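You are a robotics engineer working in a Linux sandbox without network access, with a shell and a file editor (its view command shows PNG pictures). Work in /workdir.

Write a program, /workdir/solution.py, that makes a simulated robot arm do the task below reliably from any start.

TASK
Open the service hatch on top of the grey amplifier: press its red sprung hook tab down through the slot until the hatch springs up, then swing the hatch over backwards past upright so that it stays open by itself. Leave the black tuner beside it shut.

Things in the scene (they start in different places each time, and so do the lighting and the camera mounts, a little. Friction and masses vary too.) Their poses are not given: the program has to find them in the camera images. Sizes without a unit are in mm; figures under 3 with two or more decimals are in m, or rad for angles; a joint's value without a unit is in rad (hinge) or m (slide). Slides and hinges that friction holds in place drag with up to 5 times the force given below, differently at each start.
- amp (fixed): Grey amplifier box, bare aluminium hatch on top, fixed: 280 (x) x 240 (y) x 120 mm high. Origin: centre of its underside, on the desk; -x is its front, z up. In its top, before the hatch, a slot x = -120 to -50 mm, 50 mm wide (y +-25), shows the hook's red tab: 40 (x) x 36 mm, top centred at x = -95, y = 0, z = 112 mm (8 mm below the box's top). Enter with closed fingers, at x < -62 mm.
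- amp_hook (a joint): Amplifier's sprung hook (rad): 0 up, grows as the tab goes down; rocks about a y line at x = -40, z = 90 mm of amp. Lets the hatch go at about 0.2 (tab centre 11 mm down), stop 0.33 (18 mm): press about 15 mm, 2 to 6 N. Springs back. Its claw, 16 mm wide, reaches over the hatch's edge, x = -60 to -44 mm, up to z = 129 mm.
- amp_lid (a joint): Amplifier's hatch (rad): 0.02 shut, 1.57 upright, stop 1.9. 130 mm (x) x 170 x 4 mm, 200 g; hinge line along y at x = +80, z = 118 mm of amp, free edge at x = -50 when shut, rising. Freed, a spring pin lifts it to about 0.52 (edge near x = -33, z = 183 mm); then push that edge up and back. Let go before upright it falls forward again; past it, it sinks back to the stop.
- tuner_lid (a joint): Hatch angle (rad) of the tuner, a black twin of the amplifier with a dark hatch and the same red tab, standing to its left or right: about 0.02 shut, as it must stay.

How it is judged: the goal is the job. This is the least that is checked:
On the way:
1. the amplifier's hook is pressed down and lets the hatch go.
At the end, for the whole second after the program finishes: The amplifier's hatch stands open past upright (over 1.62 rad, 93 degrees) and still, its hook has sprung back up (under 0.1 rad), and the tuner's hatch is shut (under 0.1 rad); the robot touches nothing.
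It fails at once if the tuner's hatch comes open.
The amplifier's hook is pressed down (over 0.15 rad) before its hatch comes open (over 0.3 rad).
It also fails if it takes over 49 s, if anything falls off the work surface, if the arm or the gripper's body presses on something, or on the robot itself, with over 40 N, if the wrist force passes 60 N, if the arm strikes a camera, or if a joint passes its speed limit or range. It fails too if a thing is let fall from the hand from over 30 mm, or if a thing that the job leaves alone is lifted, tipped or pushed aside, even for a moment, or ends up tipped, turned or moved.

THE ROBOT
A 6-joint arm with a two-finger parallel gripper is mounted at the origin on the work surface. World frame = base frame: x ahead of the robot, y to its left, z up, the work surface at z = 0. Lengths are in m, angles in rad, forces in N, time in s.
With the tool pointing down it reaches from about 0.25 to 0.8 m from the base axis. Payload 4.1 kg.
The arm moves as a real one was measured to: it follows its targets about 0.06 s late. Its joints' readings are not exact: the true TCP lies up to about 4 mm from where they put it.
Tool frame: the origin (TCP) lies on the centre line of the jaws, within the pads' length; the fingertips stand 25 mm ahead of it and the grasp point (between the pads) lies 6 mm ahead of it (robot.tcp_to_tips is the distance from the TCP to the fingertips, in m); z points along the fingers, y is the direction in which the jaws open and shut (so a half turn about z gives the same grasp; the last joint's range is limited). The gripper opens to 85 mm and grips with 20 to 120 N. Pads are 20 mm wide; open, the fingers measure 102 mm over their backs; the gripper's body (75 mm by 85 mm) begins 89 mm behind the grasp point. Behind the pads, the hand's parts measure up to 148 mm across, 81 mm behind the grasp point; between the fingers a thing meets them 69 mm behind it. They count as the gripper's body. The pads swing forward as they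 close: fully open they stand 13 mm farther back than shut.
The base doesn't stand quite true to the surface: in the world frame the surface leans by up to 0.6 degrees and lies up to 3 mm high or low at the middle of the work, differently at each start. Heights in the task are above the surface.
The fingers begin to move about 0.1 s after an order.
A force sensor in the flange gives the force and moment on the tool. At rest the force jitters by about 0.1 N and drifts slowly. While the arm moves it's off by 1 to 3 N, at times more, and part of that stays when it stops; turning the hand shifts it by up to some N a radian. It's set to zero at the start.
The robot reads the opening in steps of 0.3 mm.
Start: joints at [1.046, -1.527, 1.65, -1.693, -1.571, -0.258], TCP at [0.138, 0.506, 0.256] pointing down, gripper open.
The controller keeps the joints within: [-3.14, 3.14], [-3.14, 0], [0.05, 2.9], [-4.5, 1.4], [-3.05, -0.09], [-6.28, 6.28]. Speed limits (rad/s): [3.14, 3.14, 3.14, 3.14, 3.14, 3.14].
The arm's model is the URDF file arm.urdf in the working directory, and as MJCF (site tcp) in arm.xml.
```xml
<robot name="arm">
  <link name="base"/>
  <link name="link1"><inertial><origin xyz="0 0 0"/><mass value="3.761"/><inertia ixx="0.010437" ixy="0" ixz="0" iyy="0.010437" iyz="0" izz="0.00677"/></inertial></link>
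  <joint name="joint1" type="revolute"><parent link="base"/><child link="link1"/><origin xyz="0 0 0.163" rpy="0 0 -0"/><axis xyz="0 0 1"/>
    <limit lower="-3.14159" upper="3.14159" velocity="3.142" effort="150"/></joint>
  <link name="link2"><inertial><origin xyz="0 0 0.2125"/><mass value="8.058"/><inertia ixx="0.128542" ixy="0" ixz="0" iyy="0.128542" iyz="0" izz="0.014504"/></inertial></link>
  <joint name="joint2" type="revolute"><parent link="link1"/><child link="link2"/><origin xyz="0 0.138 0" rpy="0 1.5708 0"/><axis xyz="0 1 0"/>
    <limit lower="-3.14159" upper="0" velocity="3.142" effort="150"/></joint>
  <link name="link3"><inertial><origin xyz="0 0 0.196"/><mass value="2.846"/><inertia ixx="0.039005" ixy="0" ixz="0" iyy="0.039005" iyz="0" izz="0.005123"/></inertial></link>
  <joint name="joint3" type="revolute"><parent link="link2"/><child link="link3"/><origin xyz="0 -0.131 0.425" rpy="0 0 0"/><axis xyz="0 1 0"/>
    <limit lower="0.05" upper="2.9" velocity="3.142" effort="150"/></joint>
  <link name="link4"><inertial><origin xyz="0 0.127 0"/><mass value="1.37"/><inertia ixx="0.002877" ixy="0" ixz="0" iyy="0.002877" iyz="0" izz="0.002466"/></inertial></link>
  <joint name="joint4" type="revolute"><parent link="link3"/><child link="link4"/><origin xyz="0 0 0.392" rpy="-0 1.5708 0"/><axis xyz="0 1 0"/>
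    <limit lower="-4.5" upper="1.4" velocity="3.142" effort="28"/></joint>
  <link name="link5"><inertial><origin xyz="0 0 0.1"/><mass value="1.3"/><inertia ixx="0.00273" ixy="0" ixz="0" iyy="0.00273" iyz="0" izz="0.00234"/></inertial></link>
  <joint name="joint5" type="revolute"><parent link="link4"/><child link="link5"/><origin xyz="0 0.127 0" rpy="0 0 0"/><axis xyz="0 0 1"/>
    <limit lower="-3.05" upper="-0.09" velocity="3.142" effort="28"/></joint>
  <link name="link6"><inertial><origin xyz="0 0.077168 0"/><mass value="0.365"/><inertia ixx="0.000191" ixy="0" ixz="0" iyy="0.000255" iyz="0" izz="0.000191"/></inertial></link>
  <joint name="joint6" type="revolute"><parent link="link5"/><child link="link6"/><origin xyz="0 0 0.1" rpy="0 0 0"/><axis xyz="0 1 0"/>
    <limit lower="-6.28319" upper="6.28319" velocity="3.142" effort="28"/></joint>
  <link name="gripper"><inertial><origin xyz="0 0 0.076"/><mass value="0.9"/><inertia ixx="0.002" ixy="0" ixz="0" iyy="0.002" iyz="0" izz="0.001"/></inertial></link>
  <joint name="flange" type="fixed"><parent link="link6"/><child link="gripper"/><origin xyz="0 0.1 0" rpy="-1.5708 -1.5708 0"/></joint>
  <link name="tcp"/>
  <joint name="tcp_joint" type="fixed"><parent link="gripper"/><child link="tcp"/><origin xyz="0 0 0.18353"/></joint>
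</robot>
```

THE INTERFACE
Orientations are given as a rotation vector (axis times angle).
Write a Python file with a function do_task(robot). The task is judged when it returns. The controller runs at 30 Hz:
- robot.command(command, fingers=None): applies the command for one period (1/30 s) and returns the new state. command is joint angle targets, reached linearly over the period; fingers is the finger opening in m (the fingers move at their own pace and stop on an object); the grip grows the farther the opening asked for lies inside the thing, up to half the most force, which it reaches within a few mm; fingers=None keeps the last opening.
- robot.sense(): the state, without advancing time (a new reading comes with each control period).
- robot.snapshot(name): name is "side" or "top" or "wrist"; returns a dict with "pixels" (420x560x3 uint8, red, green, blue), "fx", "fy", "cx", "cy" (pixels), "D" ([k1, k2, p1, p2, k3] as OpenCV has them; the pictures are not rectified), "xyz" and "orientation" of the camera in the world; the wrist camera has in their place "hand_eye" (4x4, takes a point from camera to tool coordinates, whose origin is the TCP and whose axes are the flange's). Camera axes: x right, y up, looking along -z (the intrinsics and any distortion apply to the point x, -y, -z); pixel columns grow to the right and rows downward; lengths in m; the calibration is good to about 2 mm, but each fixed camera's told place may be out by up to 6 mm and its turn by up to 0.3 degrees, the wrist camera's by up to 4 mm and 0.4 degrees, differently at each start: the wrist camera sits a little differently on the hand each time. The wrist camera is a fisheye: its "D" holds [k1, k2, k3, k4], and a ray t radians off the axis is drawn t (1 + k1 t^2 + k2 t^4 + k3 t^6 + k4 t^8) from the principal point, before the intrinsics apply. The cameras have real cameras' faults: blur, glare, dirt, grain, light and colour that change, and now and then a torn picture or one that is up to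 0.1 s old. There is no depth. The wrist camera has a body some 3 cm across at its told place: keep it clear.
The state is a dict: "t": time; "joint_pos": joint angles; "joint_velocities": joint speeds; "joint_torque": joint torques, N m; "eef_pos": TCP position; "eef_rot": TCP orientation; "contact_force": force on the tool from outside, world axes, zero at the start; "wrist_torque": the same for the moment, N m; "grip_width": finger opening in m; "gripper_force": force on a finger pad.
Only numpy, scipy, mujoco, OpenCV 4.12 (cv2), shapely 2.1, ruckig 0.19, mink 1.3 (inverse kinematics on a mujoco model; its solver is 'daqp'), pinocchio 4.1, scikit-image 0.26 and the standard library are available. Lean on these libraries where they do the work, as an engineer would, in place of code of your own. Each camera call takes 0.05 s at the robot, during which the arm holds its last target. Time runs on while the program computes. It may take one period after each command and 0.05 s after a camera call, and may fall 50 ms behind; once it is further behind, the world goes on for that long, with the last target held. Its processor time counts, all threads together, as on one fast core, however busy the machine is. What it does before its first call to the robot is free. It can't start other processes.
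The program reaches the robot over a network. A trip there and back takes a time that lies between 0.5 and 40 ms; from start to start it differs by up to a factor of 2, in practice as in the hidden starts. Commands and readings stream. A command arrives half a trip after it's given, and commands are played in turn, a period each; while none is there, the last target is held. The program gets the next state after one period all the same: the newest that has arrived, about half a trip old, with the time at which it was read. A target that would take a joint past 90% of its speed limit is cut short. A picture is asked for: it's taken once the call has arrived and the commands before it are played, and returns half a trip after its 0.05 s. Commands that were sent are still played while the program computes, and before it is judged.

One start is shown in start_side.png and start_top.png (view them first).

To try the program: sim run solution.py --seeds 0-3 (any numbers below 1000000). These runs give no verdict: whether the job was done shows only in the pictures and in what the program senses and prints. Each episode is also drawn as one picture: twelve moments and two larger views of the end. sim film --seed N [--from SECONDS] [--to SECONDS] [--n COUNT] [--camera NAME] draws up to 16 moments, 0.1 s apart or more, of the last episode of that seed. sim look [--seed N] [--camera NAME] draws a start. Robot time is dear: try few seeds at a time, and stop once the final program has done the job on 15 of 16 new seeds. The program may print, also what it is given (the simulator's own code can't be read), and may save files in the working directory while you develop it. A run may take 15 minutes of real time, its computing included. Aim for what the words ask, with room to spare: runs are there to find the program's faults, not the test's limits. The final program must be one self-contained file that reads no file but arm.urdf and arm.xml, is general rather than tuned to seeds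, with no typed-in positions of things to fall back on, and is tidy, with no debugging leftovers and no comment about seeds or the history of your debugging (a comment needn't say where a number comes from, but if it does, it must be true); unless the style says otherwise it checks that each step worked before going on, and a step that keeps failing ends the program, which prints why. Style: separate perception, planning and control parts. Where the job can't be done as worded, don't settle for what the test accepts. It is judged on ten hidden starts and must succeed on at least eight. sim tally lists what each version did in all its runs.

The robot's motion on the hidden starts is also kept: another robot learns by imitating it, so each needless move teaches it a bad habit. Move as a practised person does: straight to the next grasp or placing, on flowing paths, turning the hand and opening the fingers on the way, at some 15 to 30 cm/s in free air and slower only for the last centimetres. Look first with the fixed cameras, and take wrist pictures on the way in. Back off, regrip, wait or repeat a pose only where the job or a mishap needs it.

View /workdir/start_side.png

View /workdir/start_top.png

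```bash
cd /workdir; ls -la; cat arm.xml; sim --help; sim run --help; sim look --help; sim film --help; nproc
```

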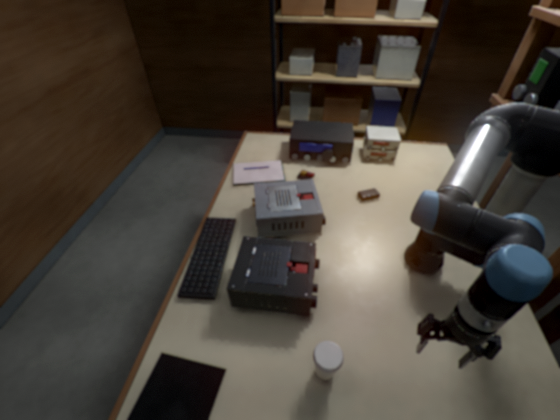

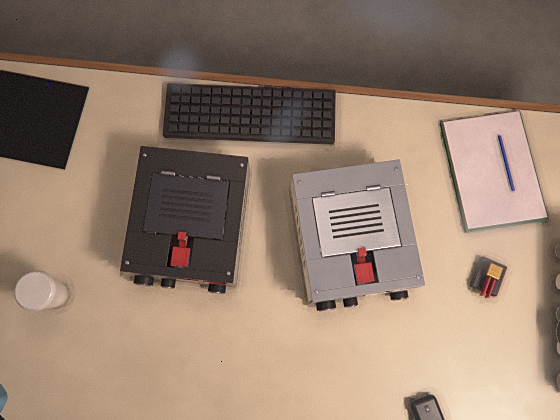

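```text
total 672
drwxr-xr-x  3 agent agent   4096 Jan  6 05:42 .
drwxr-xr-x 23 root  root    4096 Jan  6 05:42 ..
-rw-r--r--  1 agent agent   2854 Jan  1  1970 arm.urdf
-rw-r--r--  1 agent agent   1909 Jan  1  1970 arm.xml
drwxr-xr-x  2 agent agent   4096 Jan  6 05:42 pics
-rw-r--r--  1 agent agent 272470 Jan  1  1970 start_side.png
-rw-r--r--  1 agent agent 390101 Jan  1  1970 start_top.png
<mujoco model="arm">
  <compiler angle="radian" eulerseq="XYZ"/>
  <worldbody>
    <body name="link1" pos="0 0 0.163" euler="0 0 -0">
      <joint name="joint1" axis="0 0 1" range="-3.14159 3.14159" armature="2.92"/>
      <inertial pos="0 0 0" mass="3.761" fullinertia="0.010437 0.010437 0.00677 0 0 0"/>
      <body name="link2" pos="0 0.138 0" euler="0 1.5708 0">
        <joint name="joint2" axis="0 1 0" range="-3.14159 0" armature="2.92"/>
        <inertial pos="0 0 0.2125" mass="8.058" fullinertia="0.128542 0.128542 0.014504 0 0 0"/>
        <body name="link3" pos="0 -0.131 0.425" euler="0 0 0">
          <joint name="joint3" axis="0 1 0" range="0.05 2.9" armature="2.59"/>
          <inertial pos="0 0 0.196" mass="2.846" fullinertia="0.039005 0.039005 0.005123 0 0 0"/>
          <body name="link4" pos="0 0 0.392" euler="-0 1.5708 0">
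            <joint name="joint4" axis="0 1 0" range="-4.5 1.4" armature="0.303"/>
            <inertial pos="0 0.127 0" mass="1.37" fullinertia="0.002877 0.002877 0.002466 0 0 0"/>
            <body name="link5" pos="0 0.127 0" euler="0 0 0">
              <joint name="joint5" axis="0 0 1" range="-3.05 -0.09" armature="0.298"/>
              <inertial pos="0 0 0.1" mass="1.3" fullinertia="0.00273 0.00273 0.00234 0 0 0"/>
              <body name="link6" pos="0 0 0.1" euler="0 0 0">
                <joint name="joint6" axis="0 1 0" range="-6.28319 6.28319" armature="0.292"/>
                <inertial pos="0 0.077168 0" mass="0.365" fullinertia="0.000191 0.000255 0.000191 0 0 0"/>
                <body name="gripper" pos="0 0.1 0" euler="-1.5708 -1.5708 0">
                  <inertial pos="0 0 0.076" mass="0.9" diaginertia="0.002 0.002 0.001"/>
                  <site name="tcp" pos="0 0 0.18353"/>
                </body>
              </body>
            </body>
          </body>
        </body>
      </body>
    </body>
  </worldbody>
</mujoco>usage: sim [-h] {run,look,film,tally} ...

positional arguments:
  {run,look,film,tally}

options:
  -h, --help            show this help message and exit
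usage: sim run [-h] [--seeds SEEDS] [--film] program

positional arguments:
  program

options:
  -h, --help     show this help message and exit
  --seeds SEEDS
  --film
usage: sim look [-h] [--seed SEED] [--camera CAMERA]

options:
  -h, --help       show this help message and exit
  --seed SEED
  --camera CAMERA
usage: sim film [-h] [--seed SEED] [--from START] [--to STOP] [--n N]
                [--camera CAMERA]

options:
  -h, --help       show this help message and exit
  --seed SEED
  --from START
  --to STOP
  --n N
  --camera CAMERA
4
```

```bash
cd /workdir; for s in 1 2 3 4 5 6; do sim look --seed $s --camera top; done; sim look --seed 1 --camera wrist; sim look --seed 1; ls -la pics; sim tally
```

```text
picture: /workdir/pics/look_1.png
picture: /workdir/pics/look_2.png
picture: /workdir/pics/look_3.png
picture: /workdir/pics/look_4.png
picture: /workdir/pics/look_5.png
picture: /workdir/pics/look_6.png
picture: /workdir/pics/look_7.png
picture: /workdir/pics/look_8.png
total 3044
drwxr-xr-x 2 agent agent   4096 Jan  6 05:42 .
drwxr-xr-x 3 agent agent   4096 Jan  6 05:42 ..
-rw-r--r-- 1 agent agent 398411 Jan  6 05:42 look_1.png
-rw-r--r-- 1 agent agent 490933 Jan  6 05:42 look_2.png
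-rw-r--r-- 1 agent agent 406906 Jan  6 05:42 look_3.png
-rw-r--r-- 1 agent agent 402266 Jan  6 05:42 look_4.png
-rw-r--r-- 1 agent agent 382917 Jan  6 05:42 look_5.png
-rw-r--r-- 1 agent agent 497956 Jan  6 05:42 look_6.png
-rw-r--r-- 1 agent agent 237711 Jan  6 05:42 look_7.png
-rw-r--r-- 1 agent agent 273502 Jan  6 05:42 look_8.png
no runs yet
```

```bash
cd /workdir; python -c "
import cv2,numpy as np
I=[cv2.imread(f'pics/look_{i}.png') for i in range(1,9)]
print([i.shape for i in I])
cv2.imwrite('m.png',np.vstack([np.hstack(I[0:3]),np.hstack(I[3:6]),np.hstack(I[6:8]+[I[0]*0])]))"
```

View /workdir/m.png

```text
[(420, 560, 3), (420, 560, 3), (420, 560, 3), (420, 560, 3), (420, 560, 3), (420, 560, 3), (420, 560, 3), (420, 560, 3)]
```

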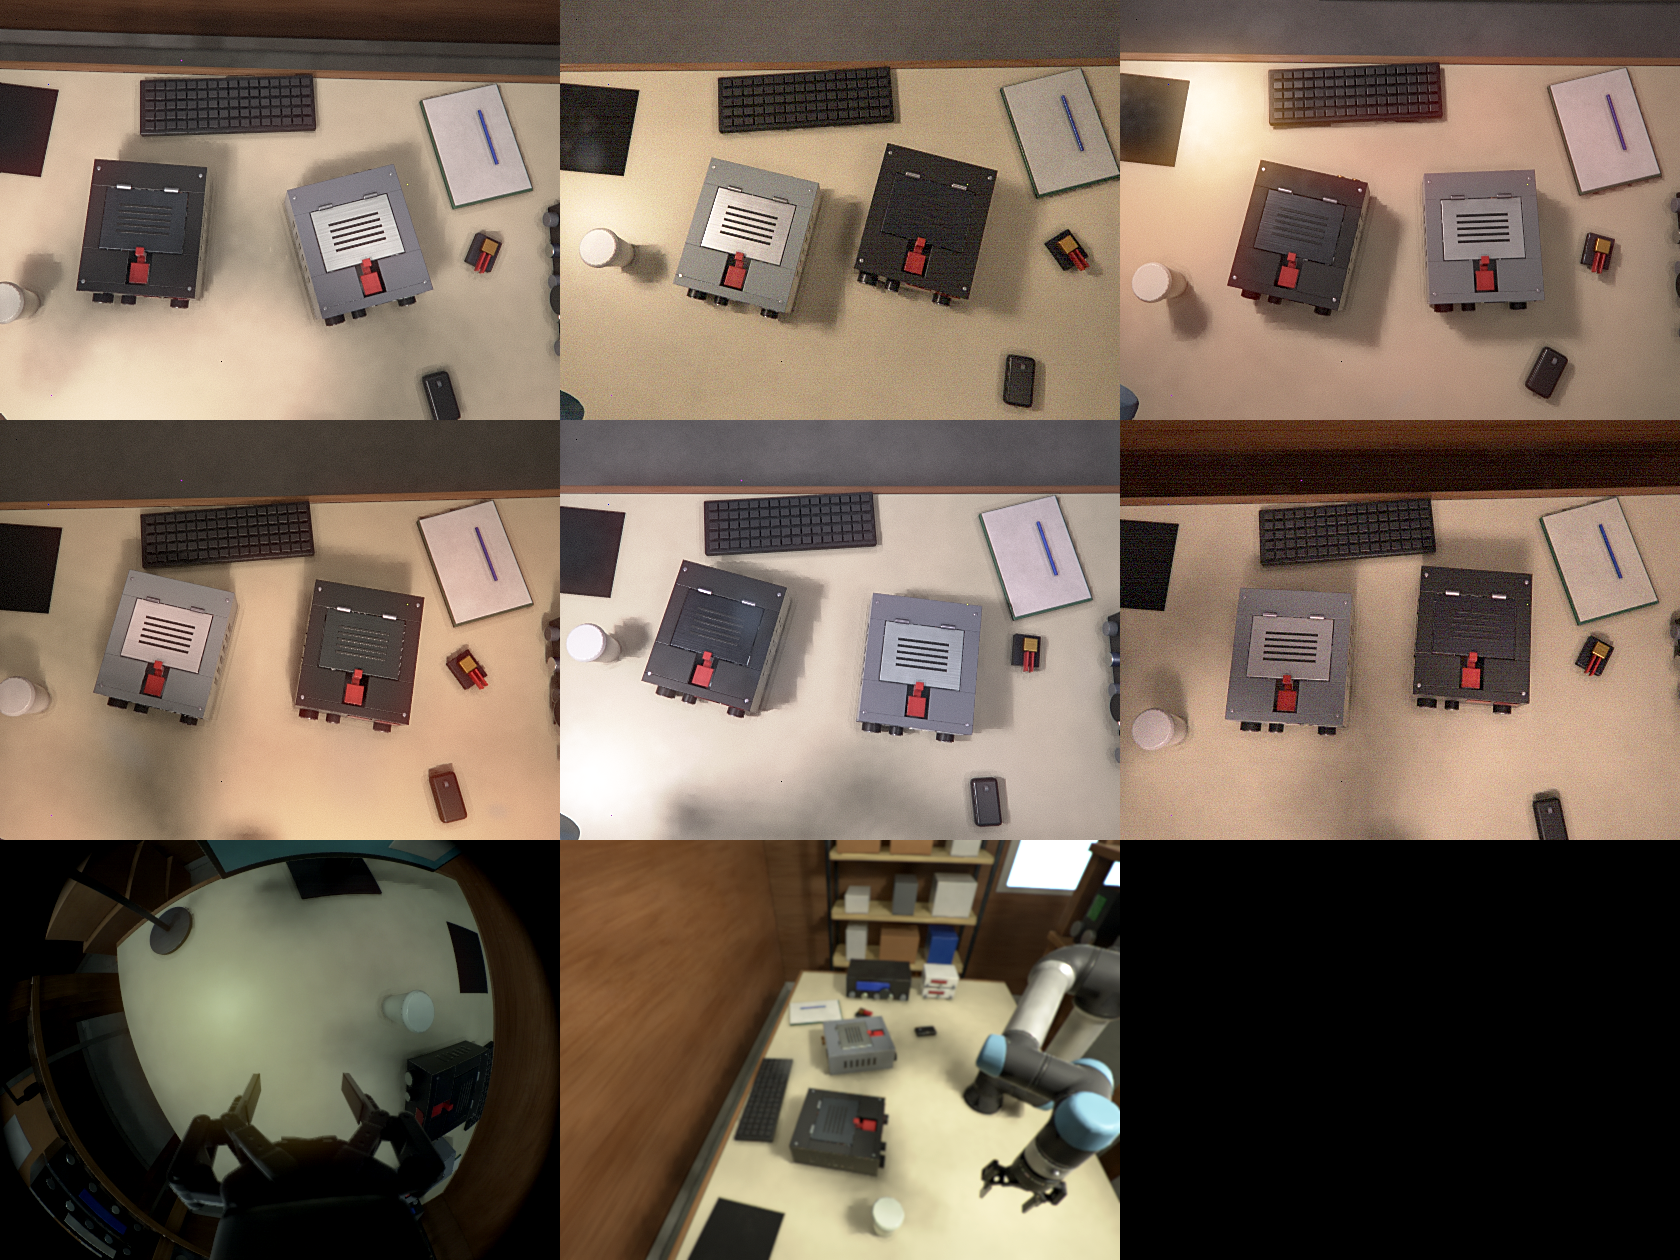

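```bash
cd /workdir; mkdir -p data; cat > grab.py <<'E'
import pickle, time, numpy as np
def do_task(robot):
    s=robot.sense()
    d={n:robot.snapshot(n) for n in ("top","side","wrist")}
    d['s']=s
    np.set_printoptions(precision=4,suppress=True)
    print(s, robot.tcp_to_tips, [a for a in dir(robot) if a[0]!='_'])
    for n in ("top","side","wrist"): print(n,{k:v for k,v in d[n].items() if k!='pixels'})
    pickle.dump(d,open(f'data/g_{time.time_ns()}.pkl','wb'))
E
sim run grab.py --seeds 0-5; ls data
```

```text
seed 0: ran (1.46 s)
  peaks (forces smoothed over 0.04 s; joint_speed as a share of its limit): {'wrist_N': 0.02, 'joint_speed': 0.0}
  printed:
    {'t': 0.0, 'joint_pos': array([ 1.0459, -1.5271,  1.6496, -1.6932, -1.5708, -0.2581]), 'joint_velocities': array([ 0.0003, -0.0002, -0.0016,  0.0001, -0.0012, -0.0003]), 'joint_torque': array([  0.0047, -25.1632, -22.9283,  -2.512 ,  -0.0095,   0.0033]), 'eef_pos': array([0.1384, 0.5064, 0.2562]), 'eef_rot': array([ 2.4971,  1.9062, -0.0001]), 'contact_force': array([0., 0., 0.]), 'wrist_torque': array([-0.    , -0.0006,  0.0003]), 'gripper_force': 0.0, 'grip_width': 0.085492} 0.025 ['MotionError', 'command', 'sense', 'snapshot', 'tcp_to_tips']
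    top {'fx': 529.1999999999999, 'fy': 529.1999999999999, 'cx': 271.71250000000003, 'cy': 216.76250000000002, 'D': array([0.0177, 0.    , 0.    , 0.    , 0.    ]), 'xyz': array([ 0.3484, -0.0221,  1.232 ]), 'orientation': array([ 0.1547, -0.1457, -1.5552])}
    side {'fx': 290.75, 'fy': 290.75, 'cx': 285.0, 'cy': 228.0, 'D': array([-0.0284,  0.    ,  0.    ,  0.    ,  0.    ]), 'xyz': array([0.4473, 0.7815, 0.9298]), 'orientation': array([ 0.0895, -1.1245, -2.7825])}
    wrist {'fx': 187.1625, 'fy': 187.4775, 'cx': 292.49375000000003, 'cy': 209.80625, 'D': array([-0.0184, -0.0068,  0.0014, -0.0001]), 'hand_eye': array([[ 0.0013,  0.9624,  0.2716,  0.0814],
           [ 1.    , -0.0009, -0.0015, -0.0123],
           [-0.0012,  0.2716, -0.9624, -0.1634],
           [ 0.    ,  0.    ,  0.    ,  1.    ]])}
seed 1: ran (1.46 s)
  peaks (forces smoothed over 0.04 s; joint_speed as a share of its limit): {'wrist_N': 0.01, 'joint_speed': 0.0}
  printed:
    {'t': 0.0, 'joint_pos': array([ 1.0459, -1.5271,  1.6496, -1.6932, -1.5708, -0.2581]), 'joint_velocities': array([-0.0002,  0.0002, -0.0008,  0.    ,  0.001 ,  0.0009]), 'joint_torque': array([ -0.244 , -24.7929, -22.9635,  -2.5265,  -0.0072,   0.0077]), 'eef_pos': array([0.1384, 0.5064, 0.2562]), 'eef_rot': array([ 2.4971,  1.9062, -0.0001]), 'contact_force': array([0., 0., 0.]), 'wrist_torque': array([0.0066, 0.0044, 0.0025]), 'gripper_force': 0.0, 'grip_width': 0.085492} 0.025 ['MotionError', 'command', 'sense', 'snapshot', 'tcp_to_tips']
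    top {'fx': 529.1999999999999, 'fy': 529.1999999999999, 'cx': 271.71250000000003, 'cy': 216.76250000000002, 'D': array([0.0177, 0.    , 0.    , 0.    , 0.    ]), 'xyz': array([0.3576, 0.0061, 1.2129]), 'orientation': array([ 0.1276, -0.1686, -1.5487])}
    side {'fx': 290.75, 'fy': 290.75, 'cx': 285.0, 'cy': 228.0, 'D': array([-0.0284,  0.    ,  0.    ,  0.    ,  0.    ]), 'xyz': array([0.4712, 0.7846, 0.9188]), 'orientation': array([ 0.0551, -1.1506, -2.8071])}
    wrist {'fx': 187.1625, 'fy': 187.4775, 'cx': 292.49375000000003, 'cy': 209.80625, 'D': array([-0.0184, -0.0068,  0.0014, -0.0001]), 'hand_eye': array([[ 0.0013,  0.9624,  0.2716,  0.0814],
           [ 1.    , -0.0009, -0.0015, -0.0123],
           [-0.0012,  0.2716, -0.9624, -0.1634],
           [ 0.    ,  0.    ,  0.    ,  1.    ]])}
seed 2: ran (1.47 s)
  peaks (forces smoothed over 0.04 s; joint_speed as a share of its limit): {'wrist_N': 0.03, 'joint_speed': 0.0}
  printed:
    {'t': 0.0, 'joint_pos': array([ 1.0459, -1.5271,  1.6496, -1.6932, -1.5708, -0.2581]), 'joint_velocities': array([-0.0002, -0.0004,  0.0007,  0.0004,  0.0004, -0.0007]), 'joint_torque': array([  0.0632, -25.2692, -22.919 ,  -2.5084,  -0.0072,  -0.006 ]), 'eef_pos': array([0.1384, 0.5064, 0.2562]), 'eef_rot': array([ 2.4971,  1.9062, -0.0001]), 'contact_force': array([0., 0., 0.]), 'wrist_torque': array([-0.0001,  0.001 ,  0.0007]), 'gripper_force': 0.0, 'grip_width': 0.085492} 0.025 ['MotionError', 'command', 'sense', 'snapshot', 'tcp_to_tips']
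    top {'fx': 529.1999999999999, 'fy': 529.1999999999999, 'cx': 271.71250000000003, 'cy': 216.76250000000002, 'D': array([0.0177, 0.    , 0.    , 0.    , 0.    ]), 'xyz': array([ 0.3433, -0.0316,  1.2114]), 'orientation': array([ 0.1819, -0.1225, -1.5665])}
    side {'fx': 290.75, 'fy': 290.75, 'cx': 285.0, 'cy': 228.0, 'D': array([-0.0284,  0.    ,  0.    ,  0.    ,  0.    ]), 'xyz': array([0.4469, 0.7885, 0.9314]), 'orientation': array([ 0.0801, -1.1256, -2.7659])}
    wrist {'fx': 187.1625, 'fy': 187.4775, 'cx': 292.49375000000003, 'cy': 209.80625, 'D': array([-0.0184, -0.0068,  0.0014, -0.0001]), 'hand_eye': array([[ 0.0013,  0.9624,  0.2716,  0.0814],
           [ 1.    , -0.0009, -0.0015, -0.0123],
           [-0.0012,  0.2716, -0.9624, -0.1634],
           [ 0.    ,  0.    ,  0.    ,  1.    ]])}
seed 3: ran (1.46 s)
  peaks (forces smoothed over 0.04 s; joint_speed as a share of its limit): {'wrist_N': 0.03, 'joint_speed': 0.0}
  printed:
    {'t': 0.0, 'joint_pos': array([ 1.0459, -1.5271,  1.6496, -1.6932, -1.5708, -0.2581]), 'joint_velocities': array([-0.0004,  0.0006, -0.0003,  0.0005, -0.0008, -0.0004]), 'joint_torque': array([  0.2961, -25.3065, -22.9169,  -2.4982,   0.0122,  -0.0012]), 'eef_pos': array([0.1384, 0.5064, 0.2562]), 'eef_rot': array([ 2.4971,  1.9062, -0.0001]), 'contact_force': array([0., 0., 0.]), 'wrist_torque': array([-0.0052,  0.0008,  0.004 ]), 'gripper_force': 0.0, 'grip_width': 0.085492} 0.025 ['MotionError', 'command', 'sense', 'snapshot', 'tcp_to_tips']
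    top {'fx': 529.1999999999999, 'fy': 529.1999999999999, 'cx': 271.71250000000003, 'cy': 216.76250000000002, 'D': array([0.0177, 0.    , 0.    , 0.    , 0.    ]), 'xyz': array([ 0.362 , -0.0303,  1.241 ]), 'orientation': array([ 0.1321, -0.1197, -1.5528])}
    side {'fx': 290.75, 'fy': 290.75, 'cx': 285.0, 'cy': 228.0, 'D': array([-0.0284,  0.    ,  0.    ,  0.    ,  0.    ]), 'xyz': array([0.4554, 0.7945, 0.9143]), 'orientation': array([ 0.0762, -1.1212, -2.8031])}
    wrist {'fx': 187.1625, 'fy': 187.4775, 'cx': 292.49375000000003, 'cy': 209.80625, 'D': array([-0.0184, -0.0068,  0.0014, -0.0001]), 'hand_eye': array([[ 0.0013,  0.9624,  0.2716,  0.0814],
           [ 1.    , -0.0009, -0.0015, -0.0123],
           [-0.0012,  0.2716, -0.9624, -0.1634],
           [ 0.    ,  0.    ,  0.    ,  1.    ]])}
seed 4: ran (1.46 s)
  peaks (forces smoothed over 0.04 s; joint_speed as a share of its limit): {'wrist_N': 0.02, 'joint_speed': 0.0}
  printed:
    {'t': 0.0, 'joint_pos': array([ 1.0459, -1.5271,  1.6496, -1.6932, -1.5708, -0.2581]), 'joint_velocities': array([ 0.0001,  0.0004, -0.0005, -0.0006, -0.0001,  0.0001]), 'joint_torque': array([ -0.1777, -24.8136, -22.9695,  -2.5242,  -0.0184,  -0.0045]), 'eef_pos': array([0.1384, 0.5064, 0.2562]), 'eef_rot': array([ 2.4971,  1.9062, -0.0001]), 'contact_force': array([0., 0., 0.]), 'wrist_torque': array([ 0.0009, -0.0017,  0.0081]), 'gripper_force': 0.0, 'grip_width': 0.085492} 0.025 ['MotionError', 'command', 'sense', 'snapshot', 'tcp_to_tips']
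    top {'fx': 529.1999999999999, 'fy': 529.1999999999999, 'cx': 271.71250000000003, 'cy': 216.76250000000002, 'D': array([0.0177, 0.    , 0.    , 0.    , 0.    ]), 'xyz': array([ 0.3715, -0.0215,  1.2392]), 'orientation': array([ 0.1471, -0.146 , -1.593 ])}
    side {'fx': 290.75, 'fy': 290.75, 'cx': 285.0, 'cy': 228.0, 'D': array([-0.0284,  0.    ,  0.    ,  0.    ,  0.    ]), 'xyz': array([0.4455, 0.7972, 0.9189]), 'orientation': array([ 0.0998, -1.1303, -2.7639])}
    wrist {'fx': 187.1625, 'fy': 187.4775, 'cx': 292.49375000000003, 'cy': 209.80625, 'D': array([-0.0184, -0.0068,  0.0014, -0.0001]), 'hand_eye': array([[ 0.0013,  0.9624,  0.2716,  0.0814],
           [ 1.    , -0.0009, -0.0015, -0.0123],
           [-0.0012,  0.2716, -0.9624, -0.1634],
           [ 0.    ,  0.    ,  0.    ,  1.    ]])}
seed 5: ran (1.46 s)
  peaks (forces smoothed over 0.04 s; joint_speed as a share of its limit): {'wrist_N': 0.02, 'joint_speed': 0.0}
  printed:
    {'t': 0.0, 'joint_pos': array([ 1.0459, -1.5271,  1.6496, -1.6932, -1.5708, -0.2581]), 'joint_velocities': array([ 0.0003,  0.0011, -0.0003, -0.001 ,  0.0008, -0.    ]), 'joint_torque': array([  0.0061, -25.3091, -22.9271,  -2.5008,  -0.0212,   0.0039]), 'eef_pos': array([0.1384, 0.5064, 0.2562]), 'eef_rot': array([ 2.4971,  1.9062, -0.0001]), 'contact_force': array([0., 0., 0.]), 'wrist_torque': array([-0.0078, -0.0027, -0.0007]), 'gripper_force': 0.0, 'grip_width': 0.085492} 0.025 ['MotionError', 'command', 'sense', 'snapshot', 'tcp_to_tips']
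    top {'fx': 529.1999999999999, 'fy': 529.1999999999999, 'cx': 271.71250000000003, 'cy': 216.76250000000002, 'D': array([0.0177, 0.    , 0.    , 0.    , 0.    ]), 'xyz': array([ 0.3516, -0.0262,  1.2418]), 'orientation': array([ 0.1451, -0.1415, -1.5732])}
    side {'fx': 290.75, 'fy': 290.75, 'cx': 285.0, 'cy': 228.0, 'D': array([-0.0284,  0.    ,  0.    ,  0.    ,  0.    ]), 'xyz': array([0.4537, 0.7756, 0.9427]), 'orientation': array([ 0.0837, -1.1165, -2.827 ])}
    wrist {'fx': 187.1625, 'fy': 187.4775, 'cx': 292.49375000000003, 'cy': 209.80625, 'D': array([-0.0184, -0.0068,  0.0014, -0.0001]), 'hand_eye': array([[ 0.0013,  0.9624,  0.2716,  0.0814],
           [ 1.    , -0.0009, -0.0015, -0.0123],
           [-0.0012,  0.2716, -0.9624, -0.1634],
           [ 0.    ,  0.    ,  0.    ,  1.    ]])}
6 run
g_1799214193656026755.pkl
g_1799214194181397730.pkl
g_1799214194216647826.pkl
g_1799214195388638531.pkl
g_1799214196397736238.pkl
g_1799214196990851975.pkl
```

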